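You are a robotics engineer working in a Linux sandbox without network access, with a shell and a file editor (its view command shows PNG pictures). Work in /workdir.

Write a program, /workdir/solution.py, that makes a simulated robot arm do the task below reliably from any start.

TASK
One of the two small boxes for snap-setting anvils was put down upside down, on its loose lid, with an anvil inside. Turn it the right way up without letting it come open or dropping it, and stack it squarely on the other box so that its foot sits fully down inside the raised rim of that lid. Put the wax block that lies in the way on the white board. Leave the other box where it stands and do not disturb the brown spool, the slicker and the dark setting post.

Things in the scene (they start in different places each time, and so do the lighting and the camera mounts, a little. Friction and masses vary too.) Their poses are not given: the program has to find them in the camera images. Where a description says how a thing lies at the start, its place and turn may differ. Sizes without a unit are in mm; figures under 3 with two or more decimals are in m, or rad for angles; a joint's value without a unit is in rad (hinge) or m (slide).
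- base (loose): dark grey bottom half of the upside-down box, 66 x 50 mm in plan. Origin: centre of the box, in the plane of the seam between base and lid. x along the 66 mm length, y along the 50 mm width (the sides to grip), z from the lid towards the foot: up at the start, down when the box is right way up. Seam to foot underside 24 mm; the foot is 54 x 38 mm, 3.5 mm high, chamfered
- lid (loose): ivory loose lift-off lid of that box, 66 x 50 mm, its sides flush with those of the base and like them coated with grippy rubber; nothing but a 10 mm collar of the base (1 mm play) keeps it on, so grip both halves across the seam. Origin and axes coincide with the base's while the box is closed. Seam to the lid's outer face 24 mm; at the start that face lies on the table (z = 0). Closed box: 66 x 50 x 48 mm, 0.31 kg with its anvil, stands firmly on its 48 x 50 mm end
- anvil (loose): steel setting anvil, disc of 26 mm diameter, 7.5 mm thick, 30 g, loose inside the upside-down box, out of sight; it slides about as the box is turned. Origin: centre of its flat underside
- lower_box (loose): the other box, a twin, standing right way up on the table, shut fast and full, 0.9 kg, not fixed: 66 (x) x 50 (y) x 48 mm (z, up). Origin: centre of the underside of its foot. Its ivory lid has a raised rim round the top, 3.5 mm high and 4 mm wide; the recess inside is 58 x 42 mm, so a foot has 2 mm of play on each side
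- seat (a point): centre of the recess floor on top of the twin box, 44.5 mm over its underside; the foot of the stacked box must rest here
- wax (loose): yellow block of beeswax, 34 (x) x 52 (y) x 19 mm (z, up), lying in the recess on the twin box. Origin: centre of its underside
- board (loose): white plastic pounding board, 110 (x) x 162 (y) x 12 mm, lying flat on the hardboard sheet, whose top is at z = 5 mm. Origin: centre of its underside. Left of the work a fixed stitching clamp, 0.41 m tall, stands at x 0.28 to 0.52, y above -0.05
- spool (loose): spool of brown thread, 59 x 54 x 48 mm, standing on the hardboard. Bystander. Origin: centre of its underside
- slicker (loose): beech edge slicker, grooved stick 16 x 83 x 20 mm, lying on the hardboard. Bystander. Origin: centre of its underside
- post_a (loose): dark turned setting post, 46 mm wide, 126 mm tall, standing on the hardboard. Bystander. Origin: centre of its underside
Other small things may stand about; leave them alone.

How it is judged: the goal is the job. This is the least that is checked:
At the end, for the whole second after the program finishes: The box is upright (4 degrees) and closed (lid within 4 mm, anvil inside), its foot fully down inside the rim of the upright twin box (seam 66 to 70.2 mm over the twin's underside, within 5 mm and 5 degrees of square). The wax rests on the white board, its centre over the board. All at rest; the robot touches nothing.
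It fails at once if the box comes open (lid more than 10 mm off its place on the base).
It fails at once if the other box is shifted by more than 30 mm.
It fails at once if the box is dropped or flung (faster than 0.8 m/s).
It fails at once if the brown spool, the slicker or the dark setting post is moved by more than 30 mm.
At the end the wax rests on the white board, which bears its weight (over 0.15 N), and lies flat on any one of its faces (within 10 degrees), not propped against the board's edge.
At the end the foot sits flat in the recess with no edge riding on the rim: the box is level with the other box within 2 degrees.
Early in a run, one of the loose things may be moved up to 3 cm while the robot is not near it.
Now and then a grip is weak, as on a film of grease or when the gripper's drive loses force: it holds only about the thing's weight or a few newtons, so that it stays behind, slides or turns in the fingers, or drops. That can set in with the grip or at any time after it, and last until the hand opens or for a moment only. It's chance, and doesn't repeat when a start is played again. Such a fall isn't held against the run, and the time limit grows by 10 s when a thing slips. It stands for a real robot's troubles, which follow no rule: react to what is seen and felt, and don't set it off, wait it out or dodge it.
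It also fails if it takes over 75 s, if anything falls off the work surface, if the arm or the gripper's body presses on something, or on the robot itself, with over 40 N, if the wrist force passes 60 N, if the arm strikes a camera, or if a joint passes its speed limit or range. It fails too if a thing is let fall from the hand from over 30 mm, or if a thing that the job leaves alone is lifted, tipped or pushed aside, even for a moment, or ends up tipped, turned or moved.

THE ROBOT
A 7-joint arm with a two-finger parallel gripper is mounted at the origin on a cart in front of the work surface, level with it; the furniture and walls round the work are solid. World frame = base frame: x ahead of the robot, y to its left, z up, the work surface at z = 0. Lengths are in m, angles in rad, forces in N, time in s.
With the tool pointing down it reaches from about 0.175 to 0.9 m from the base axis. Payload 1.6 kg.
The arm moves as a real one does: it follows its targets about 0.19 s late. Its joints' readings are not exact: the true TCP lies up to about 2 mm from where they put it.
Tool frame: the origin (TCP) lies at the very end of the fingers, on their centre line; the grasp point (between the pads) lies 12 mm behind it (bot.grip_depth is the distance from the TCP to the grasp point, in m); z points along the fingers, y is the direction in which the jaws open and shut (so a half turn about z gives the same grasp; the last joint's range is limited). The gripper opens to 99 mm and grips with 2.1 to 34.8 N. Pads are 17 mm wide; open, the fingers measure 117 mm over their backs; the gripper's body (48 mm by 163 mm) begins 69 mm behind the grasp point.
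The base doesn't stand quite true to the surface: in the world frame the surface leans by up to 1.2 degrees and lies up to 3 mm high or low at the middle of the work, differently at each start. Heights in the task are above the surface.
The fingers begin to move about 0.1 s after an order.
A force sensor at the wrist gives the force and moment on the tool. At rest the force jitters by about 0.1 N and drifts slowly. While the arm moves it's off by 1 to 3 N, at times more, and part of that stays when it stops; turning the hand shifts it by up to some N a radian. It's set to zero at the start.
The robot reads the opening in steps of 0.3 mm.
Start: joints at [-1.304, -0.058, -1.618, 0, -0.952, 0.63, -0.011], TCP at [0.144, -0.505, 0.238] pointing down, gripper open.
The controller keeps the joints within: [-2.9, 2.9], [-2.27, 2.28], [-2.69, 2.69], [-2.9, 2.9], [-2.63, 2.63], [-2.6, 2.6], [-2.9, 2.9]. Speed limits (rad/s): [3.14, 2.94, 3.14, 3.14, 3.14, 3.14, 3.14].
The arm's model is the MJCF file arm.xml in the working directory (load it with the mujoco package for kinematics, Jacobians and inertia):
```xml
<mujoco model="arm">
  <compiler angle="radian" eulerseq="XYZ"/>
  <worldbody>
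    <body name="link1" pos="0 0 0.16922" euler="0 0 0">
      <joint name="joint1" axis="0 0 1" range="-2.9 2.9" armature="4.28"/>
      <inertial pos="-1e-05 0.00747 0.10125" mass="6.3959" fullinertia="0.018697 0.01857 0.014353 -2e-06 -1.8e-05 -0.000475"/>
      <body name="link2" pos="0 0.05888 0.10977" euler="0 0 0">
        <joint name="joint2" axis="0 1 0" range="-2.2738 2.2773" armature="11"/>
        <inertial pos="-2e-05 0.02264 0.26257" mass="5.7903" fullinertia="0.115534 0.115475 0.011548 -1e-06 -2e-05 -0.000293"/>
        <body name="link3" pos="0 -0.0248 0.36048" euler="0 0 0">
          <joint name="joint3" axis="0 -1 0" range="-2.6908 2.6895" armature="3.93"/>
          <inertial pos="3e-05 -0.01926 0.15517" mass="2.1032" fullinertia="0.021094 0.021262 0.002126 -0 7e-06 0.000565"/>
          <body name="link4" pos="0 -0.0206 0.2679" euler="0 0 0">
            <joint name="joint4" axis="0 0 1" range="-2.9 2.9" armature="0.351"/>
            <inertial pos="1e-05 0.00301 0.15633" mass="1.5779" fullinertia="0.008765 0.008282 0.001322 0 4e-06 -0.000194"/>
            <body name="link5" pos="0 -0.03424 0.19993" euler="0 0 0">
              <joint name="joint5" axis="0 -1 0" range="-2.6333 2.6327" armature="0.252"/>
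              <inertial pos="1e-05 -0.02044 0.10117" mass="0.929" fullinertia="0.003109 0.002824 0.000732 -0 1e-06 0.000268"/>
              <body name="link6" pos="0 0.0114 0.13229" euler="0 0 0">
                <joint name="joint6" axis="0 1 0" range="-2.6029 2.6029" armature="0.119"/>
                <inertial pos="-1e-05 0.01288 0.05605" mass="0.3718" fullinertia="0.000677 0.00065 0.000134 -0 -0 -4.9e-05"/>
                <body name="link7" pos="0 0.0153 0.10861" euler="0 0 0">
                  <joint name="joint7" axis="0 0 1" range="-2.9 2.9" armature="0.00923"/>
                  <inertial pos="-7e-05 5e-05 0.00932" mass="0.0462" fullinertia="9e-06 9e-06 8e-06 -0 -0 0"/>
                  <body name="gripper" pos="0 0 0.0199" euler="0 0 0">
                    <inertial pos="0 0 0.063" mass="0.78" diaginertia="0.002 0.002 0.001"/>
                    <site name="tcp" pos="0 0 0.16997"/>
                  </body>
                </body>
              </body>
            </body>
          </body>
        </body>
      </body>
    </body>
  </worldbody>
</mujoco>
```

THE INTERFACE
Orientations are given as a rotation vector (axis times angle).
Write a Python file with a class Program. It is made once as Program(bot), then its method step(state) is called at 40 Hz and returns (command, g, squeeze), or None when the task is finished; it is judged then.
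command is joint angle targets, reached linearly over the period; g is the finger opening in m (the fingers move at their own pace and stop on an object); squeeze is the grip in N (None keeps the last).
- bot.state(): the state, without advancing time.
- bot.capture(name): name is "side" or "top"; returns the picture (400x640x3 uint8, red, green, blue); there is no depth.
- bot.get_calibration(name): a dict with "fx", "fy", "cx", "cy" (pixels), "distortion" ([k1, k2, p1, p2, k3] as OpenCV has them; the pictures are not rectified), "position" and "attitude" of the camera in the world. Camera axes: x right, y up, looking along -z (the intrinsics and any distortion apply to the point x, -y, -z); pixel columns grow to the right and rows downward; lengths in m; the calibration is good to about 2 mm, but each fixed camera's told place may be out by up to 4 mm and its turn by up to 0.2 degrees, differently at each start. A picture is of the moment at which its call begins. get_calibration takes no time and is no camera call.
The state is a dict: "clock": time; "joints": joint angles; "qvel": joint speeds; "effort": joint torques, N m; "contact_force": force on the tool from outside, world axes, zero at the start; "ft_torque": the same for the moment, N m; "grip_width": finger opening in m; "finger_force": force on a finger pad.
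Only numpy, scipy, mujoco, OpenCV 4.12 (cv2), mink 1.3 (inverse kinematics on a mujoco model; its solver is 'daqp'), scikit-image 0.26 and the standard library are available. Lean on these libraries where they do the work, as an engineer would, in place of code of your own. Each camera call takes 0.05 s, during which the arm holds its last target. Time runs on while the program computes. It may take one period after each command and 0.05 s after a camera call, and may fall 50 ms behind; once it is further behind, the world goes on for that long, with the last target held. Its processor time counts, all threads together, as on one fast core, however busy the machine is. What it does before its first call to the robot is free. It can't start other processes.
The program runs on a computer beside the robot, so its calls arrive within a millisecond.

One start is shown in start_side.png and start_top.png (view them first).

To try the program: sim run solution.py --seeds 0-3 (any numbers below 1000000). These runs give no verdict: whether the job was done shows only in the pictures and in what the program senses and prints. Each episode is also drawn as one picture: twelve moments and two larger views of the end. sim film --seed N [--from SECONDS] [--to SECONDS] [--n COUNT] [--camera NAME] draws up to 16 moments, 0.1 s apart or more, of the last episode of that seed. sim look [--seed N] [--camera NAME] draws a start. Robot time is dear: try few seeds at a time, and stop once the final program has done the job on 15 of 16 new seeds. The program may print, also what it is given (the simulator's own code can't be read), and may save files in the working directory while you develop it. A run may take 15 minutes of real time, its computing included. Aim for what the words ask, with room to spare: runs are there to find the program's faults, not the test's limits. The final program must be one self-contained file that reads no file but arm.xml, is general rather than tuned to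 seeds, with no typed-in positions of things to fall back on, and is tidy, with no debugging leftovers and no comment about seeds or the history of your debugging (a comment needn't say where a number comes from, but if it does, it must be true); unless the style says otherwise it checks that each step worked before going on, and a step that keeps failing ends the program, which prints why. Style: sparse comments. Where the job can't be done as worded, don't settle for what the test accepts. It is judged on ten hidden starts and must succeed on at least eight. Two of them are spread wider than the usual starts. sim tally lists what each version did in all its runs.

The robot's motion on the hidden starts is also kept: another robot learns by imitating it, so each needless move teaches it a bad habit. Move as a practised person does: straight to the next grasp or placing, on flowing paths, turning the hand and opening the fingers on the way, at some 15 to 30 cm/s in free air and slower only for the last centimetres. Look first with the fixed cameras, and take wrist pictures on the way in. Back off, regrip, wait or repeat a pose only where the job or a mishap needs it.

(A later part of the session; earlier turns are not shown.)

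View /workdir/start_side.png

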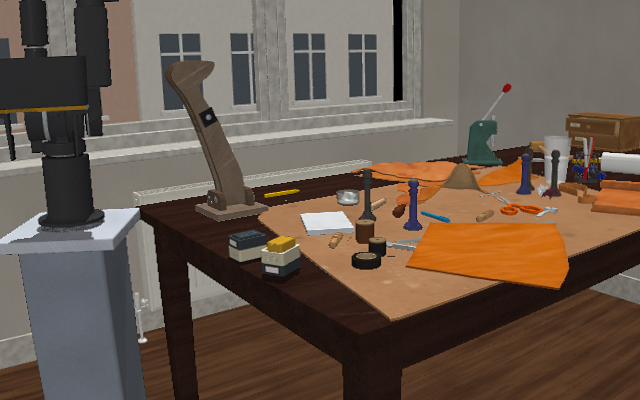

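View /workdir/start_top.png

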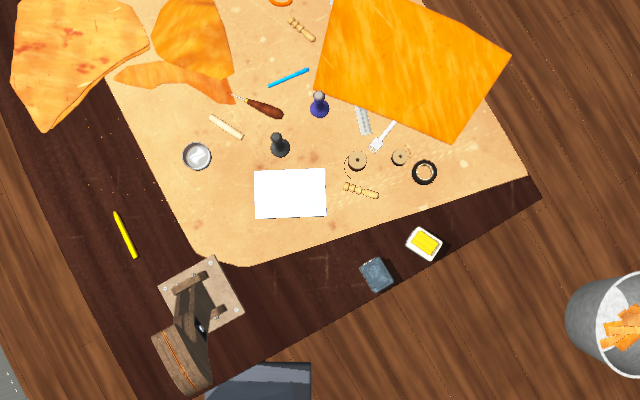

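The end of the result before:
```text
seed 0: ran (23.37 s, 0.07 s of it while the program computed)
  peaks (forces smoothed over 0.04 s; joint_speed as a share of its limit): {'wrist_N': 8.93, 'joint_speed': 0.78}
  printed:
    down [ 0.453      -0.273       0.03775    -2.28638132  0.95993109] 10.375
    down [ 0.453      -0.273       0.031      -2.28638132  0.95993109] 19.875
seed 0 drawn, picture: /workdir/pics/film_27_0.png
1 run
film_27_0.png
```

View /workdir/pics/film_27_0.png

```bash
cd /workdir; python -c "import matplotlib; print(matplotlib.__version__)"; cat > dev/v1.py <<'E'
import pickle,cv2,numpy as np,mujoco
log,pics=pickle.load(open('dev/exp1.pkl','rb'))
m=mujoco.MjModel.from_xml_path('arm.xml');d=mujoco.MjData(m)
def fk(q):
    d.qpos[:]=q;mujoco.mj_kinematics(m,d);return d.site_xpos[0]-.0115*d.site_xmat[0].reshape(3,3)[:,2]
for st,q,p,g in log[::4]:
    print(f"{st['clock']:.2f}",(p[:3]*1e3).round(1),np.degrees(p[4]).round(),((fk(st['joints'])-p[:3])*1e3).round(1),st['contact_force'].round(1),st['ft_torque'].round(2),round(st['grip_width']*1e3,1),round(st['finger_force'],1))
T=[p[2][200:390,300:460,::-1] for p in pics if p[0]=='top'];S=[p[2][120:310,130:330,::-1] for p in pics if p[0]=='side']
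print(len(T),len(S))
def tile(L,n,f):
    L=L+[L[0]*0]*(-len(L)%n);return cv2.resize(np.vstack([np.hstack(L[i:i+n]) for i in range(0,len(L),n)]),None,fx=f,fy=f,interpolation=cv2.INTER_CUBIC)
cv2.imwrite('/tmp/t.png',tile(T,4,2.5));cv2.imwrite('/tmp/s.png',tile(S,4,2))
E
python dev/v1.py
```

View /tmp/t.png

View /tmp/s.png

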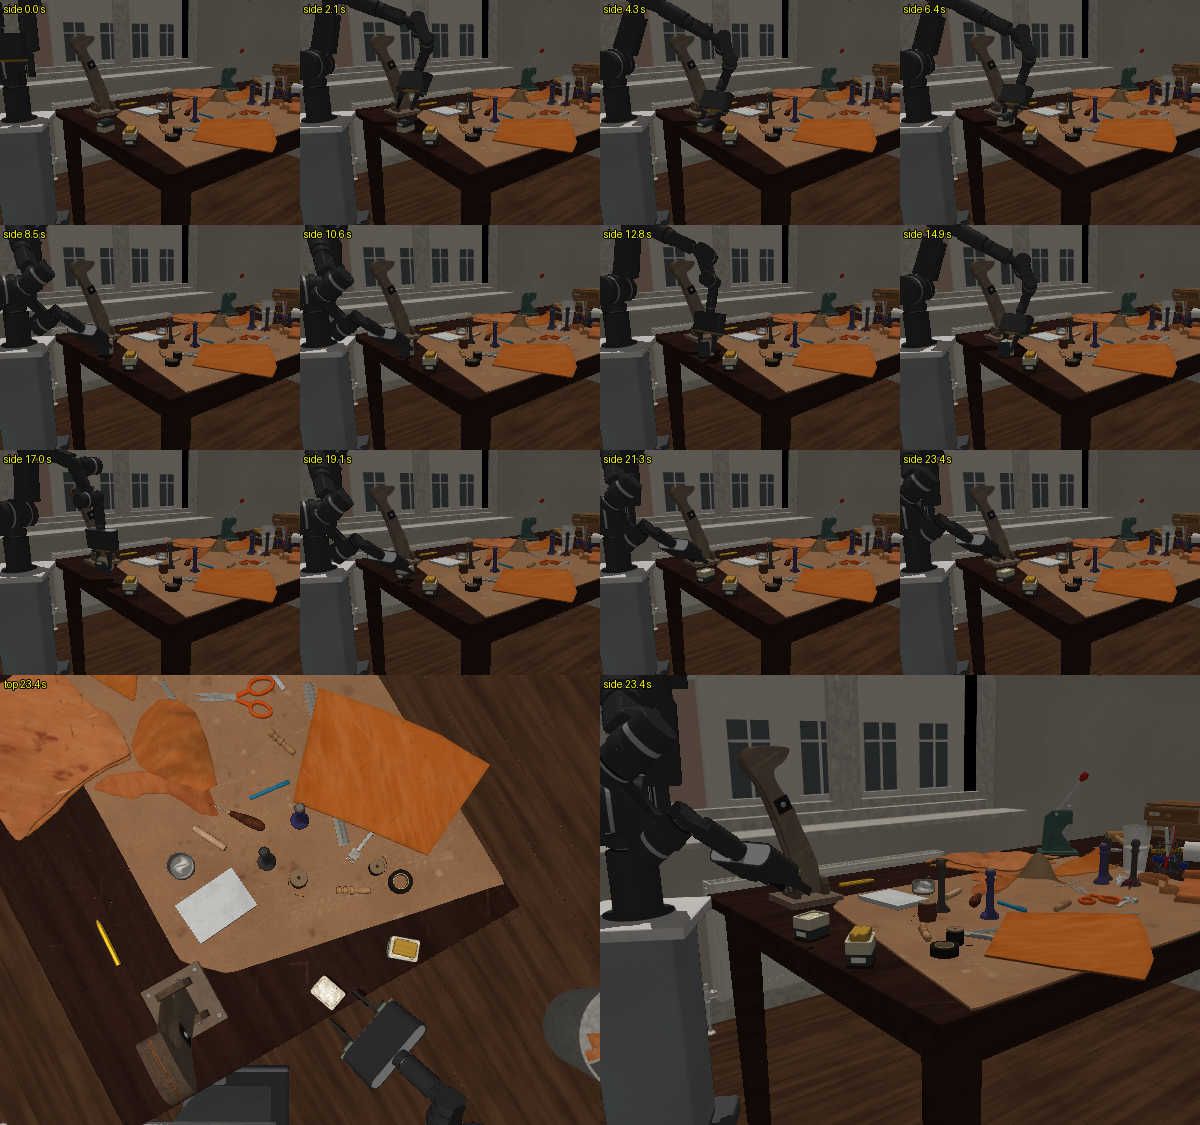

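```text
0.00 [ 144.  -504.8  249.8] -0.0 [-0. -0.  0.] [0. 0. 0.] [-0. -0. -0.] 99.0 0.0
0.20 [ 144.7 -504.3  249.5] -0.0 [-0.7 -0.5  0.3] [-0.1  0.  -0.1] [-0.  0.  0.] 99.0 0.0
0.30 [ 147.7 -502.   248.1] -0.0 [-3.7 -2.8  1.7] [-0.2 -0.   0.2] [0.   0.01 0.  ] 83.1 0.0
0.40 [ 154.2 -497.1  245.2] -1.0 [-9.1 -7.1  4.1] [-0.8 -0.2  0.6] [-0.    0.01  0.01] 75.9 0.0
0.50 [ 165.  -489.   240.3] -2.0 [-16.3 -12.7   7.1] [-0.3 -0.2  0.5] [-0.01  0.02  0.02] 75.0 0.0
0.60 [ 180.2 -477.6  233.4] -4.0 [-24.8 -19.   10.8] [-1.2 -0.5 -0.1] [-0.01  0.02 -0.01] 75.0 0.0
0.70 [ 199.6 -463.1  224.6] -6.0 [-33.7 -25.9  14.9] [-1.1 -0.7  0. ] [-0.  0. -0.] 75.0 0.0
0.80 [ 222.7 -445.7  214.2] -9.0 [-42.2 -32.3  18.8] [-0.4 -0.3 -1.6] [ 0.01 -0.01  0.01] 75.0 0.0
0.90 [ 248.8 -426.1  202.4] -12.0 [-49.5 -37.7  22.4] [-0.2 -2.3 -1.3] [ 0.02 -0.03  0.01] 75.0 0.0
1.00 [ 276.8 -405.1  189.7] -15.0 [-55.3 -41.9  25.3] [ 2.3 -0.8 -2.4] [ 0.04 -0.07  0.  ] 75.0 0.0
1.10 [ 305.7 -383.5  176.6] -18.0 [-59.2 -44.4  27.3] [ 2.6 -1.7 -2. ] [ 0.06 -0.1   0.01] 75.0 0.0
1.20 [ 334.3 -362.   163.7] -22.0 [-60.7 -45.2  28.2] [ 4.8 -0.1 -2.6] [ 0.09 -0.15  0.03] 75.0 0.0
1.30 [ 361.5 -341.6  151.4] -25.0 [-59.3 -44.4  28.2] [ 1.1 -3.  -2.9] [ 0.1  -0.2   0.04] 75.0 0.0
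1.40 [ 386.2 -323.1  140.2] -27.0 [-55.7 -41.6  26.6] [ 4.4 -0.5 -3.7] [ 0.11 -0.25  0.06] 75.0 0.0
1.50 [ 407.6 -307.1  130.5] -30.0 [-50.4 -37.   23.4] [ 5.7 -1.9 -3.2] [ 0.12 -0.3   0.08] 75.0 0.0
1.60 [ 424.9 -294.   122.7] -32.0 [-42.4 -31.7  19.7] [ 5.4 -2.8 -2.4] [ 0.13 -0.35  0.1 ] 75.0 0.0
1.70 [ 437.9 -284.3  116.8] -33.0 [-33.7 -25.3  15.2] [ 5.5 -4.6 -4.1] [ 0.12 -0.39  0.12] 75.0 0.0
1.80 [ 446.5 -277.9  112.9] -34.0 [-24.7 -18.5  10.4] [ 4.3 -4.4 -4.7] [ 0.12 -0.42  0.13] 75.0 0.0
1.90 [ 451.2 -274.4  110.8] -35.0 [-16.  -11.9   5.9] [ 6.3 -6.2 -4.3] [ 0.1  -0.45  0.16] 75.0 0.0
2.00 [ 452.8 -273.1  110.1] -35.0 [-8.5 -6.2  2.2] [ 5.8 -6.4 -4.2] [ 0.12 -0.46  0.15] 75.0 0.0
2.10 [ 453. -273.  110.] -35.0 [-3.6 -2.3 -0.1] [ 5.4 -6.3 -4. ] [ 0.11 -0.47  0.17] 75.0 0.0
2.20 [ 453. -273.  110.] -35.0 [-1.8 -0.7 -0.2] [ 4.8 -6.8 -4.5] [ 0.1  -0.47  0.16] 75.0 0.0
2.30 [ 453. -273.  110.] -35.0 [-0.8 -0.5  0.6] [ 5.1 -6.3 -4.2] [ 0.1  -0.46  0.15] 75.0 0.0
2.40 [ 453. -273.  110.] -35.0 [-0.4 -0.4  1.1] [ 5.2 -6.7 -4.6] [ 0.09 -0.45  0.17] 75.0 0.0
2.50 [ 453. -273.  110.] -35.0 [-0.2 -0.3  1.1] [ 5.1 -6.8 -4.5] [ 0.08 -0.46  0.17] 75.0 0.0
2.70 [ 453.  -273.   109.2] -35.0 [-0.2 -0.1  1.1] [ 5.3 -6.6 -4.7] [ 0.09 -0.46  0.15] 75.0 0.0
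2.80 [ 453.  -273.   105.8] -35.0 [-0.1 -0.1  4.2] [ 5.5 -6.8 -4.7] [ 0.08 -0.45  0.16] 75.0 0.0
2.90 [ 453.  -273.    99.1] -35.0 [ 0.2 -0.1  9.7] [ 5.5 -7.1 -4. ] [ 0.07 -0.47  0.16] 75.0 0.0
3.00 [ 453.  -273.    89.2] -35.0 [ 0.6 -0.1 16.1] [ 4.8 -7.8 -3.7] [ 0.07 -0.44  0.16] 75.0 0.0
3.10 [ 453. -273.   77.] -35.0 [ 0.6 -0.1 22.1] [ 6.  -5.7 -3.6] [ 0.07 -0.44  0.16] 75.0 0.0
3.20 [ 453.  -273.    63.6] -35.0 [ 0.4  0.  25.5] [ 5.  -7.4 -4.2] [ 0.07 -0.46  0.15] 75.0 0.0
3.30 [ 453.  -273.    50.7] -35.0 [ 0.2  0.3 26.4] [ 5.6 -7.4 -4.5] [ 0.07 -0.46  0.15] 75.0 0.0
3.40 [ 453.  -273.    39.5] -35.0 [ 0.1  0.5 24.6] [ 4.7 -7.5 -3.6] [ 0.08 -0.45  0.16] 75.0 0.0
3.50 [ 453.  -273.    31.1] -35.0 [-0.1  0.4 20.4] [ 6.  -6.3 -5.4] [ 0.09 -0.44  0.16] 75.0 0.0
3.60 [ 453.  -273.    26.1] -35.0 [-0.3  0.3 14.6] [ 4.6 -6.4 -5.7] [ 0.09 -0.46  0.16] 75.0 0.0
3.70 [ 453.  -273.    24.2] -35.0 [-0.4  0.2  8.4] [ 5.2 -7.2 -4.3] [ 0.09 -0.45  0.15] 75.0 0.0
3.80 [ 453. -273.   24.] -35.0 [-0.3  0.1  3.6] [ 5.6 -7.  -4.2] [ 0.1  -0.47  0.16] 75.0 0.0
3.90 [ 453. -273.   24.] -35.0 [-0.1  0.   1.5] [ 5.4 -7.  -4.8] [ 0.08 -0.45  0.16] 75.0 0.0
4.00 [ 453. -273.   24.] -35.0 [ 0.1 -0.   0.9] [ 5.  -6.5 -4.4] [ 0.09 -0.46  0.16] 75.0 0.0
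4.10 [ 453. -273.   24.] -35.0 [ 0.3 -0.   0.7] [ 5.3 -6.8 -4.3] [ 0.08 -0.46  0.15] 75.0 0.0
4.20 [ 453. -273.   24.] -35.0 [ 0.2 -0.1  0.6] [ 5.4 -6.7 -4.1] [ 0.09 -0.46  0.15] 75.0 0.0
4.40 [ 453. -273.   24.] -35.0 [ 0.1 -0.   0.2] [ 5.1 -6.6 -4.3] [ 0.09 -0.45  0.16] 75.0 0.0
4.50 [ 453. -273.   24.] -35.0 [ 0.1 -0.   0.1] [ 5.3 -6.7 -4.4] [ 0.08 -0.44  0.17] 64.0 0.0
4.60 [ 453. -273.   24.] -35.0 [-0.1 -0.1  0.1] [ 5.4 -4.6 -2.3] [ 0.3  -0.22  0.  ] 49.9 34.0
4.70 [ 453. -273.   24.] -35.0 [-0.1 -0.   0. ] [ 5.3 -4.9 -2.2] [ 0.25 -0.23  0.04] 49.9 34.0
4.80 [ 453. -273.   24.] -35.0 [-0.1 -0.1  0.1] [ 5.4 -4.9 -2.2] [ 0.24 -0.22  0.03] 49.9 34.0
4.90 [ 453. -273.   24.] -35.0 [-0.1 -0.   0. ] [ 5.3 -4.9 -2.2] [ 0.24 -0.22  0.02] 49.9 34.0
5.00 [ 453. -273.   24.] -35.0 [-0.1 -0.   0. ] [ 5.3 -4.9 -2.1] [ 0.24 -0.23  0.03] 49.9 34.0
5.10 [ 453. -273.   24.] -35.0 [-0.1 -0.1  0.1] [ 5.3 -5.  -2.2] [ 0.25 -0.22  0.03] 49.9 34.0
5.20 [ 453. -273.   24.] -35.0 [-0.1 -0.   0.1] [ 5.2 -5.  -2.3] [ 0.24 -0.23  0.03] 49.9 34.0
5.30 [ 453. -273.   24.] -35.0 [-0.1 -0.   0.1] [ 5.3 -4.9 -2.3] [ 0.24 -0.24  0.03] 49.9 34.0
5.50 [ 453.  -273.    24.4] -35.0 [-0.1 -0.  -0.4] [ 5.2 -5.  -2.3] [ 0.25 -0.22  0.03] 49.9 34.0
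5.60 [ 453.  -273.    26.9] -35.0 [-0.1 -0.1 -2.8] [ 5.3 -5.1 -2.2] [ 0.25 -0.23  0.04] 49.9 34.0
5.70 [ 453.  -273.    31.7] -35.0 [-0.  -0.1 -7.6] [ 5.1 -6.8 -7.9] [ 0.38 -0.69  0.14] 49.9 34.0
5.80 [ 453. -273.   38.] -35.0 [ -0.3   0.  -12.2] [ 5.8 -6.8 -8.1] [ 0.4  -0.72  0.16] 49.9 34.0
5.90 [ 453.  -273.    44.3] -35.0 [ -0.8  -0.  -13.6] [ 5.3 -7.8 -7.4] [ 0.39 -0.69  0.15] 49.9 34.0
6.00 [ 453.  -273.    49.1] -35.0 [ -0.2  -0.3 -11.8] [ 6.2 -6.1 -7.1] [ 0.37 -0.71  0.16] 49.9 34.0
6.10 [ 453.  -273.    51.6] -35.0 [ 0.2 -0.5 -7.8] [ 5.7 -6.2 -7.4] [ 0.36 -0.69  0.15] 49.9 34.0
6.20 [ 453. -273.   52.] -35.0 [ 0.4 -0.4 -3.5] [ 5.2 -6.8 -7.3] [ 0.35 -0.69  0.15] 49.9 34.0
6.30 [ 453. -273.   52.] -35.0 [ 0.3 -0.3 -1.1] [ 5.  -7.2 -7.7] [ 0.36 -0.68  0.14] 49.9 34.0
6.40 [ 453. -273.   52.] -35.0 [ 0.1 -0.1 -0.6] [ 5.3 -6.7 -8.1] [ 0.37 -0.7   0.15] 49.9 34.0
6.50 [ 453. -273.   52.] -35.0 [-0.1 -0.  -0.5] [ 5.2 -6.6 -8. ] [ 0.36 -0.7   0.15] 49.9 34.0
6.60 [ 453. -273.   52.] -35.0 [-0.2  0.  -0.4] [ 5.3 -6.7 -7.9] [ 0.38 -0.7   0.16] 49.9 34.0
6.80 [ 453. -273.   52.] -35.0 [-0.1  0.  -0.2] [ 5.3 -6.6 -7.9] [ 0.37 -0.7   0.15] 49.9 34.0
6.90 [ 453. -273.   52.] -34.0 [-0.   0.1 -0.1] [ 5.1 -6.8 -7.6] [ 0.36 -0.69  0.15] 49.9 34.0
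7.00 [ 453. -273.   52.] -32.0 [0.3 0.7 0.1] [ 5.3 -6.4 -7.6] [ 0.35 -0.68  0.14] 49.9 34.0
7.15 [ 453. -273.   52.] -26.0 [ 0.1  0.7 -0.4] [ 5.7 -5.8 -6.5] [ 0.31 -0.64  0.13] 49.9 34.0
7.25 [ 453. -273.   52.] -20.0 [ 0.1  1.2 -1.6] [ 5.6 -5.5 -8.3] [ 0.31 -0.66  0.13] 49.9 34.0
7.35 [ 453. -273.   52.] -12.0 [-0.7  1.4 -1.7] [ 6.8 -6.2 -6. ] [ 0.24 -0.6   0.11] 49.9 34.0
7.50 [ 453. -273.   52.] 1.0 [-1.8  1.2 -0.6] [ 5.7 -5.5 -4.6] [ 0.02 -0.43  0.05] 49.9 34.0
7.60 [ 453. -273.   52.] 10.0 [-1.8  3.3 -1.8] [ 6.8 -4.5 -5.6] [ 0.01 -0.41  0.02] 49.9 34.0
7.70 [ 453. -273.   52.] 19.0 [-3.7  4.1 -1.8] [ 6.2 -4.4 -4.4] [-0.17 -0.23 -0.04] 49.9 34.0
7.85 [ 453. -273.   52.] 32.0 [-4.3  3.  -1.2] [ 7.2 -5.6 -0.9] [-0.43 -0.03 -0.09] 49.9 34.0
7.95 [ 453. -273.   52.] 40.0 [-3.1  3.5 -0.5] [ 6.1 -4.8  0.6] [-0.41  0.03 -0.12] 49.9 34.0
8.05 [ 453. -273.   52.] 46.0 [-3.4  2.4 -1.5] [ 5.5 -5.4 -0.2] [-0.55  0.19 -0.16] 49.9 34.0
8.20 [ 453. -273.   52.] 52.0 [-3.4  1.2 -3.4] [ 4.3 -6.1  1.7] [-0.68  0.37 -0.19] 49.9 34.0
8.30 [ 453. -273.   52.] 54.0 [-2.3  0.8 -2.3] [ 6.1 -7.2  3. ] [-0.62  0.36 -0.21] 49.9 34.0
8.40 [ 453. -273.   52.] 55.0 [-1.9 -0.3 -2.6] [ 5.  -7.5  3.7] [-0.67  0.43 -0.22] 49.9 34.0
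8.55 [ 453. -273.   52.] 55.0 [-1.5 -0.4 -2.3] [ 5.  -7.6  2.8] [-0.68  0.47 -0.22] 49.9 34.0
8.65 [ 453. -273.   52.] 55.0 [-0.6 -0.2 -0.8] [ 4.7 -8.4  2.7] [-0.65  0.46 -0.22] 49.9 34.0
8.75 [ 453. -273.   52.] 55.0 [ 0.1 -0.3  0.5] [ 5.3 -7.2  3.6] [-0.67  0.47 -0.22] 49.9 34.0
8.85 [ 453. -273.   52.] 55.0 [ 0.3 -0.2  0.9] [ 4.6 -7.1  3.2] [-0.66  0.47 -0.23] 49.9 34.0
9.05 [ 453.  -273.    51.9] 55.0 [0.2 0.1 0.5] [ 4.5 -7.6  3.5] [-0.66  0.47 -0.2 ] 49.9 34.0
9.15 [ 453.  -273.    50.5] 55.0 [0.1 0.1 1.7] [ 4.8 -7.4  3.5] [-0.67  0.47 -0.23] 49.9 34.0
9.25 [ 453.  -273.    47.5] 55.0 [0.  0.2 4.4] [ 4.7 -7.4  3.8] [-0.67  0.48 -0.21] 49.9 34.0
9.35 [ 453.  -273.    44.5] 55.0 [ 0.1 -0.1  5.9] [ 5.1 -7.3  3.6] [-0.66  0.46 -0.22] 49.9 34.0
9.45 [ 453.  -273.    43.1] 55.0 [ 0.  -0.1  4.5] [ 4.8 -7.3  4. ] [-0.67  0.46 -0.22] 49.9 34.0
9.55 [ 453. -273.   43.] 55.0 [-0.1  0.2  1.8] [ 5.1 -7.4  3.1] [-0.68  0.47 -0.22] 49.9 34.0
9.65 [ 453. -273.   43.] 55.0 [-0.2  0.3  0.3] [ 5.  -7.7  3.6] [-0.67  0.49 -0.21] 49.9 34.0
9.75 [ 453. -273.   43.] 55.0 [-0.1  0.2  0.1] [ 4.7 -7.6  3.5] [-0.67  0.48 -0.22] 49.9 34.0
9.85 [ 453.  -273.    42.7] 55.0 [0.  0.  0.3] [ 4.8 -7.4  3.7] [-0.66  0.48 -0.23] 49.9 34.0
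9.95 [ 453.  -273.    41.7] 55.0 [ 0.  -0.1  1.3] [ 4.7 -7.3  3.6] [-0.66  0.47 -0.22] 49.9 34.0
10.05 [ 453.  -273.    40.7] 55.0 [ 0.1 -0.1  2.1] [ 4.7 -7.2  3.5] [-0.66  0.47 -0.22] 49.9 34.0
10.15 [ 453.  -273.    39.7] 55.0 [ 0.1 -0.1  2.2] [ 4.9 -6.9  3.4] [-0.66  0.47 -0.23] 49.9 34.0
10.25 [ 453.  -273.    38.7] 55.0 [0.  0.  2.1] [ 4.3 -7.2  3.7] [-0.66  0.47 -0.22] 49.9 34.0
10.35 [ 453.  -273.    37.7] 55.0 [-0.   0.1  2.1] [ 4.2 -9.   5.1] [-0.53  0.35 -0.28] 49.9 34.0
10.45 [ 453.  -273.    37.7] 55.0 [0.1 0.2 2.1] [ 1.6 -9.1 10.3] [0.   0.31 0.02] 49.9 34.0
10.55 [ 453.  -273.    37.7] 55.0 [0.1 0.2 2. ] [ 0.4 -9.9 13.8] [0.33 0.21 0.14] 49.9 34.0
10.65 [ 453.  -273.    37.7] 55.0 [0.1 0.2 2. ] [ 0.3 -9.9 14.2] [0.39 0.2  0.14] 49.9 34.0
10.75 [ 453.  -273.    37.7] 55.0 [0.1 0.2 2. ] [ 0.1 -9.8 14.2] [0.38 0.19 0.16] 49.9 34.0
10.85 [ 453.  -273.    37.7] 55.0 [0.1 0.2 2. ] [ 0.2 -9.8 14.2] [0.4  0.19 0.15] 49.9 34.0
11.05 [ 453.  -273.    37.7] 55.0 [0.1 0.2 2. ] [ 0.2 -9.8 14.3] [0.41 0.19 0.15] 49.9 34.0
11.15 [ 453.  -273.    37.7] 55.0 [ 0.4 -0.6  1.2] [ 4.3 -7.4  6.6] [-0.32  0.17 -0.22] 60.7 0.0
11.25 [ 453.  -273.    37.7] 55.0 [ 0.3 -0.5  0.7] [ 4.8 -7.3  7.1] [-0.3   0.14 -0.23] 68.8 0.0
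11.35 [ 453.  -273.    37.7] 55.0 [ 0.2 -0.4  0.5] [ 4.6 -7.4  7. ] [-0.3   0.16 -0.22] 70.0 0.0
11.45 [ 453.  -273.    37.7] 55.0 [ 0.2 -0.2  0.3] [ 4.7 -7.4  6.8] [-0.3   0.15 -0.22] 70.0 0.0
11.55 [ 453.  -273.    37.7] 55.0 [ 0.1 -0.1  0.2] [ 4.7 -7.3  7. ] [-0.29  0.15 -0.2 ] 70.0 0.0
11.65 [ 453.  -273.    37.7] 55.0 [ 0.1 -0.   0.1] [ 4.8 -7.3  7.2] [-0.3   0.15 -0.22] 70.0 0.0
11.75 [ 453.  -273.    37.7] 54.0 [-0.   0.  -0.2] [ 4.9 -7.8  7.1] [-0.3   0.14 -0.23] 70.0 0.0
11.85 [ 453.  -273.    37.5] 51.0 [-0.3  0.2 -0.9] [ 4.5 -7.8  7.2] [-0.3   0.15 -0.22] 70.0 0.0
11.95 [ 453.  -273.    37.3] 46.0 [-0.7  0.3 -1.6] [ 6.1 -7.8  6.2] [-0.31  0.14 -0.22] 70.0 0.0
12.05 [ 453.  -273.    36.9] 39.0 [-1.   0.5 -1.8] [ 5.1 -6.9  5.4] [-0.32  0.12 -0.22] 70.0 0.0
12.15 [ 453.  -273.    36.4] 30.0 [-1.3  0.8 -1.9] [ 6.5 -7.2  5.6] [-0.32  0.09 -0.2 ] 70.0 0.0
12.25 [ 453.  -273.    35.9] 20.0 [-2.1  1.4 -2.2] [ 5.9 -5.2  5.1] [-0.33  0.06 -0.18] 70.0 0.0
12.35 [ 453.  -273.    35.4] 10.0 [-3.3  2.1 -2.2] [ 7.  -5.   3.5] [-0.31 -0.01 -0.15] 70.0 0.0
12.45 [ 453.  -273.    34.8] -0.0 [-4.6  2.7 -1.8] [ 4.4 -5.3  4.6] [-0.3  -0.08 -0.11] 70.0 0.0
12.55 [ 453.  -273.    34.3] -10.0 [-5.9  3.6 -1.5] [ 6.1 -3.8  2.7] [-0.24 -0.14 -0.08] 70.0 0.0
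12.65 [ 453.  -273.    33.9] -19.0 [-5.5  3.6 -0.8] [ 6.4 -4.7  0.9] [-0.18 -0.22 -0.02] 70.0 0.0
12.75 [ 453.  -273.    33.5] -26.0 [-3.7  3.3 -0.3] [ 5. -6. -0.] [-0.13 -0.31  0.02] 70.0 0.0
12.85 [ 453.  -273.    33.2] -31.0 [-2.3  3.1 -0.6] [ 5.3 -5.4 -2. ] [-0.07 -0.35  0.07] 70.0 0.0
12.95 [ 453.  -273.    33.1] -34.0 [-1.1  2.7 -1.3] [ 5.9 -6.6 -2.2] [-0.   -0.41  0.09] 70.0 0.0
13.05 [ 453. -273.   33.] -35.0 [-0.2  2.4 -1.8] [ 5.8 -6.7 -3.6] [ 0.04 -0.44  0.13] 70.0 0.0
13.15 [ 453. -273.   33.] -35.0 [ 0.3  2.1 -2. ] [ 6.1 -6.7 -4.3] [ 0.08 -0.45  0.15] 70.0 0.0
13.25 [ 453. -273.   33.] -35.0 [ 0.3  1.5 -1.4] [ 5.5 -6.3 -4.5] [ 0.09 -0.45  0.16] 70.0 0.0
13.35 [ 453. -273.   33.] -35.0 [ 0.1  0.4 -0.2] [ 5.7 -6.7 -4.2] [ 0.08 -0.45  0.17] 70.0 0.0
13.45 [ 453. -273.   33.] -35.0 [ 0.2 -0.3  0.8] [ 5.1 -6.2 -3.8] [ 0.09 -0.45  0.15] 70.0 0.0
13.55 [ 453. -273.   33.] -35.0 [ 0.2 -0.5  1.1] [ 5.1 -6.4 -4.3] [ 0.08 -0.46  0.16] 70.0 0.0
13.75 [ 453. -273.   33.] -35.0 [-0.  -0.3  0.4] [ 5.1 -6.6 -4.3] [ 0.08 -0.46  0.16] 70.0 0.0
13.85 [ 453. -273.   33.] -35.0 [-0.  -0.2  0.2] [ 5.2 -6.7 -4.4] [ 0.08 -0.45  0.15] 59.2 0.0
13.95 [ 453. -273.   33.] -35.0 [-0.1 -0.1  0.1] [ 5.  -6.7 -4.1] [ 0.08 -0.4   0.15] 49.9 34.0
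14.05 [ 453. -273.   33.] -35.0 [-0.1 -0.1  0.1] [ 5.  -6.8 -4. ] [ 0.07 -0.39  0.14] 49.9 34.0
14.15 [ 453. -273.   33.] -35.0 [-0.2 -0.1  0.1] [ 5.  -6.8 -3.9] [ 0.07 -0.39  0.16] 49.9 34.0
14.25 [ 453. -273.   33.] -35.0 [-0.1 -0.1  0.1] [ 5.1 -6.9 -3.8] [ 0.05 -0.38  0.14] 49.9 34.0
14.35 [ 453. -273.   33.] -35.0 [-0.1 -0.1  0.1] [ 5.1 -7.  -3.7] [ 0.05 -0.38  0.15] 49.9 34.0
14.45 [ 453. -273.   33.] -35.0 [-0.1 -0.1  0.1] [ 5.  -7.  -3.8] [ 0.04 -0.37  0.14] 49.9 34.0
14.55 [ 453. -273.   33.] -35.0 [-0.1 -0.1  0.1] [ 5.  -7.  -3.7] [ 0.04 -0.38  0.14] 49.9 34.0
14.65 [ 453. -273.   33.] -35.0 [-0.1 -0.1  0.1] [ 5.1 -7.  -3.7] [ 0.02 -0.37  0.15] 49.9 34.0
14.85 [ 453.  -273.    33.4] -35.0 [-0.2 -0.1 -0.3] [ 5.2 -7.1 -4. ] [ 0.04 -0.41  0.16] 49.9 34.0
14.95 [ 453.  -273.    35.3] -35.0 [-0.1 -0.1 -2.2] [ 5.3 -7.  -5.3] [ 0.14 -0.52  0.18] 49.9 34.0
15.05 [ 453.  -273.    39.1] -35.0 [-0.1 -0.  -5.8] [ 5.2 -6.8 -7.7] [ 0.37 -0.7   0.17] 49.9 34.0
15.15 [ 453. -273.   44.] -35.0 [-0.7  0.2 -9.3] [ 4.5 -6.2 -8.2] [ 0.38 -0.7   0.16] 49.9 34.0
15.25 [ 453.  -273.    48.9] -35.0 [ -0.3   0.1 -10.6] [ 5.5 -6.3 -8.3] [ 0.37 -0.72  0.16] 49.9 34.0
15.35 [ 453.  -273.    52.7] -35.0 [ 0.1  0.  -9.2] [ 5.6 -7.2 -8.6] [ 0.36 -0.7   0.15] 49.9 34.0
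15.45 [ 453.  -273.    54.6] -35.0 [ 0.4 -0.1 -6.1] [ 5.8 -6.2 -7.3] [ 0.36 -0.69  0.16] 49.9 34.0
15.55 [ 453. -273.   55.] -35.0 [ 0.4 -0.1 -2.8] [ 5.2 -7.4 -8. ] [ 0.35 -0.69  0.16] 49.9 34.0
15.65 [ 453. -273.   55.] -35.0 [ 0.3 -0.1 -0.9] [ 5.9 -7.2 -7.9] [ 0.35 -0.69  0.16] 49.9 34.0
15.75 [ 453. -273.   55.] -35.0 [ 0.1 -0.  -0.4] [ 5.8 -6.8 -8. ] [ 0.36 -0.69  0.16] 49.9 34.0
15.85 [ 453. -273.   55.] -35.0 [-0.1  0.  -0.4] [ 5.5 -6.5 -7.9] [ 0.37 -0.7   0.16] 49.9 34.0
15.95 [ 453. -273.   55.] -35.0 [-0.1  0.  -0.3] [ 5.5 -6.5 -8. ] [ 0.37 -0.71  0.16] 49.9 34.0
16.05 [ 453.  -273.    55.1] -35.0 [-0.1  0.  -0.3] [ 5.4 -6.7 -8. ] [ 0.37 -0.68  0.16] 49.9 34.0
16.15 [ 453.  -273.    55.4] -34.0 [-0.   0.1 -0.5] [ 5.6 -6.7 -8.2] [ 0.36 -0.7   0.16] 49.9 34.0
16.25 [ 453.  -273.    56.2] -32.0 [ 0.3  0.7 -1.2] [ 5.7 -6.9 -7.9] [ 0.37 -0.7   0.15] 49.9 34.0
16.35 [ 453.  -273.    57.7] -28.0 [ 0.3  0.9 -2.7] [ 5.7 -6.9 -7.8] [ 0.36 -0.69  0.14] 49.9 34.0
16.45 [ 453.  -273.    59.7] -23.0 [-0.   1.  -4.5] [ 4.6 -6.9 -7.7] [ 0.33 -0.66  0.13] 49.9 34.0
16.55 [ 453.  -273.    62.3] -16.0 [-0.5  1.1 -5.9] [ 5.3 -6.  -7.5] [ 0.26 -0.63  0.12] 49.9 34.0
16.65 [ 453.  -273.    65.4] -8.0 [-0.9  1.4 -7.1] [ 6.2 -6.  -6.2] [ 0.19 -0.58  0.1 ] 49.9 34.0
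16.75 [ 453.  -273.    68.9] 1.0 [-1.7  2.  -8. ] [ 6.1 -5.2 -5. ] [ 0.09 -0.46  0.06] 49.9 34.0
16.85 [ 453.  -273.    72.5] 10.0 [-2.6  2.7 -8.5] [ 7.4 -6.1 -4. ] [-0.05 -0.38  0.02] 49.9 34.0
16.95 [ 453.  -273.    76.1] 19.0 [-3.4  3.5 -8.6] [ 6.9 -6.2 -3.6] [-0.18 -0.24 -0.02] 49.9 34.0
17.05 [ 453.  -273.    79.6] 28.0 [-3.9  3.7 -8.5] [ 7.5 -6.5 -1.3] [-0.3  -0.13 -0.07] 49.9 34.0
17.15 [ 453.  -273.    82.7] 36.0 [-3.7  3.1 -8. ] [ 6.2 -4.1  0.8] [-0.42 -0.   -0.11] 49.9 34.0
17.25 [ 453.  -273.    85.3] 43.0 [-3.5  2.4 -7.3] [ 6.1 -6.2  1.1] [-0.51  0.14 -0.14] 49.9 34.0
17.35 [ 453.  -273.    87.3] 48.0 [-3.2  1.8 -6.9] [ 5.6 -6.4  0.1] [-0.58  0.23 -0.18] 49.9 34.0
17.45 [ 453.  -273.    88.8] 52.0 [-2.9  1.3 -6.4] [ 5.2 -6.5  0.6] [-0.62  0.32 -0.18] 49.9 34.0
17.55 [ 453.  -273.    89.6] 54.0 [-2.3  0.4 -5.3] [ 5.3 -5.7  1. ] [-0.65  0.4  -0.21] 49.9 34.0
17.65 [ 453.  -273.    89.9] 55.0 [-2.  -0.3 -4.2] [ 5.3 -6.1  2.2] [-0.68  0.44 -0.21] 49.9 34.0
17.75 [ 453. -273.   90.] 55.0 [-1.6 -0.6 -2.9] [ 4.6 -7.3  2.8] [-0.68  0.47 -0.21] 49.9 34.0
17.85 [ 453. -273.   90.] 55.0 [-0.8 -0.4 -1.4] [ 5.2 -6.7  3. ] [-0.66  0.47 -0.21] 49.9 34.0
17.95 [ 453. -273.   90.] 55.0 [-0.2 -0.3 -0.1] [ 4.7 -6.4  3.8] [-0.68  0.46 -0.22] 49.9 34.0
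18.05 [ 453. -273.   90.] 55.0 [ 0.2 -0.1  0.6] [ 4.8 -7.3  3.7] [-0.65  0.47 -0.22] 49.9 34.0
18.15 [ 453. -273.   90.] 55.0 [0.3 0.  0.8] [ 4.8 -7.3  3.5] [-0.66  0.47 -0.23] 49.9 34.0
18.35 [ 453.  -273.    89.5] 55.0 [0.1 0.1 0.7] [ 5.  -7.4  3.6] [-0.67  0.47 -0.23] 49.9 34.0
18.45 [ 453.  -273.    86.8] 55.0 [-0.   0.2  3.4] [ 4.6 -7.3  3.6] [-0.66  0.46 -0.23] 49.9 34.0
18.55 [ 453.  -273.    80.9] 55.0 [0.  0.  8.4] [ 4.5 -7.3  4.2] [-0.66  0.46 -0.23] 49.9 34.0
18.65 [ 453.  -273.    72.2] 55.0 [ 0.1  0.1 14.2] [ 4.5 -6.9  3.2] [-0.64  0.45 -0.21] 49.9 34.0
18.75 [ 453. -273.   62.] 55.0 [-0.  -0.  18.7] [ 4.9 -7.7  4.8] [-0.66  0.47 -0.22] 49.9 34.0
18.85 [ 453.  -273.    51.8] 55.0 [-0.1 -0.4 20.3] [ 4.3 -6.1  3.3] [-0.66  0.46 -0.21] 49.9 34.0
18.95 [ 453.  -273.    43.1] 55.0 [-0.3 -0.3 19. ] [ 5.  -6.3  3.1] [-0.68  0.47 -0.22] 49.9 34.0
19.05 [ 453.  -273.    37.2] 55.0 [-0.4 -0.  15. ] [ 4.4 -7.8  3.6] [-0.68  0.48 -0.22] 49.9 34.0
19.15 [ 453.  -273.    34.5] 55.0 [-0.3  0.2  9.5] [ 4.1 -8.2  3.7] [-0.69  0.49 -0.22] 49.9 34.0
19.25 [ 453. -273.   34.] 55.0 [-0.3  0.3  4.4] [ 3.6 -7.3  3.4] [-0.69  0.5  -0.2 ] 49.9 34.0
19.35 [ 453. -273.   34.] 55.0 [-0.2  0.2  1.6] [ 4.7 -7.6  2.7] [-0.68  0.49 -0.2 ] 49.9 34.0
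19.45 [ 453. -273.   34.] 55.0 [ 0.  -0.1  0.8] [ 4.5 -7.1  3.5] [-0.68  0.48 -0.23] 49.9 34.0
19.55 [ 453. -273.   34.] 55.0 [ 0.2 -0.3  0.7] [ 4.8 -7.4  3.4] [-0.66  0.47 -0.21] 49.9 34.0
19.65 [ 453. -273.   33.] 55.0 [ 0.2 -0.3  1.6] [ 4.8 -7.1  3.7] [-0.66  0.46 -0.23] 49.9 34.0
19.75 [ 453. -273.   32.] 55.0 [ 0.1 -0.3  2.1] [ 4.6 -7.4  3.8] [-0.65  0.48 -0.22] 49.9 34.0
19.85 [ 453. -273.   31.] 55.0 [ 0.1 -0.2  2.2] [ 4.2 -8.2  4.2] [-0.59  0.39 -0.25] 49.9 34.0
19.95 [ 453. -273.   31.] 55.0 [ 0.5 -0.   2. ] [ 2.6 -9.2 10.6] [-0.01  0.12 -0.12] 49.9 34.0
20.05 [ 453. -273.   31.] 55.0 [ 0.5 -0.   1.4] [ 4.6 -7.5  6.6] [-0.3   0.16 -0.22] 60.7 0.0
20.15 [ 453. -273.   31.] 55.0 [0.5 0.1 0.8] [ 4.9 -7.4  7.2] [-0.29  0.15 -0.22] 68.8 0.0
20.25 [ 453. -273.   31.] 55.0 [0.5 0.  0.7] [ 4.8 -7.2  7.1] [-0.3   0.13 -0.22] 70.0 0.0
20.35 [ 453. -273.   31.] 55.0 [ 0.4 -0.1  0.5] [ 4.8 -7.2  7.1] [-0.29  0.14 -0.23] 70.0 0.0
20.45 [ 453. -273.   31.] 55.0 [ 0.3 -0.1  0.4] [ 4.8 -7.2  7.1] [-0.29  0.15 -0.23] 70.0 0.0
20.55 [ 452.7 -273.3   31.8] 55.0 [ 0.5  0.3 -0.5] [ 4.8 -7.4  7. ] [-0.29  0.16 -0.23] 70.0 0.0
20.65 [ 451.1 -275.2   36.2] 55.0 [ 2.   2.2 -5. ] [ 5.  -7.3  7. ] [-0.3   0.15 -0.22] 70.0 0.0
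20.75 [ 447.7 -279.2   45.5] 55.0 [  4.8   6.  -13.8] [ 4.5 -7.3  6. ] [-0.29  0.14 -0.23] 70.0 0.0
20.85 [ 442.6 -285.    59.3] 55.0 [  7.7  10.6 -22.9] [ 5.2 -7.5  7.3] [-0.31  0.16 -0.22] 70.0 0.0
20.95 [ 436.6 -291.9   75.5] 55.0 [ 10.5  13.2 -29.6] [ 3.9 -8.2  6.8] [-0.3   0.15 -0.22] 70.0 0.0
21.05 [ 430.6 -298.8   91.7] 55.0 [ 11.9  13.7 -32.2] [ 4.  -7.2  6.7] [-0.31  0.15 -0.22] 70.0 0.0
21.15 [ 425.5 -304.6  105.5] 55.0 [ 11.6  12.4 -30. ] [ 5.7 -6.7  7.5] [-0.3   0.14 -0.23] 70.0 0.0
21.25 [ 422.1 -308.5  114.8] 55.0 [  9.6   9.5 -23.8] [ 6.7 -7.4  7.7] [-0.3   0.14 -0.22] 70.0 0.0
21.35 [ 420.5 -310.4  119.2] 55.0 [  6.4   5.7 -15.3] [ 4.8 -7.5  7.8] [-0.28  0.14 -0.22] 70.0 0.0
21.45 [ 420.2 -310.7  120. ] 55.0 [ 3.3  2.4 -7.2] [ 4.5 -7.8  7.3] [-0.28  0.14 -0.22] 70.0 0.0
21.55 [ 420.2 -310.7  120. ] 55.0 [ 1.3  0.8 -2.8] [ 3.9 -6.8  7.3] [-0.29  0.15 -0.23] 70.0 0.0
21.65 [ 420.2 -310.7  120. ] 55.0 [ 0.5  0.6 -1.4] [ 4.8 -6.8  6.8] [-0.31  0.14 -0.23] 70.0 0.0
21.75 [ 420.2 -310.7  120. ] 55.0 [ 0.1  0.7 -1.1] [ 4.9 -6.9  6.7] [-0.31  0.15 -0.22] 70.0 0.0
21.85 [ 420.2 -310.7  120. ] 55.0 [ 0.   0.6 -0.8] [ 5.3 -7.2  7.1] [-0.3   0.14 -0.23] 70.0 0.0
11 16
Traceback (most recent call last):
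  File "<string>", line 1, in <module>
    import matplotlib; print(matplotlib.__version__)
    ^^^^^^^^^^^^^^^^^
ModuleNotFoundError: No module named 'matplotlib'
```

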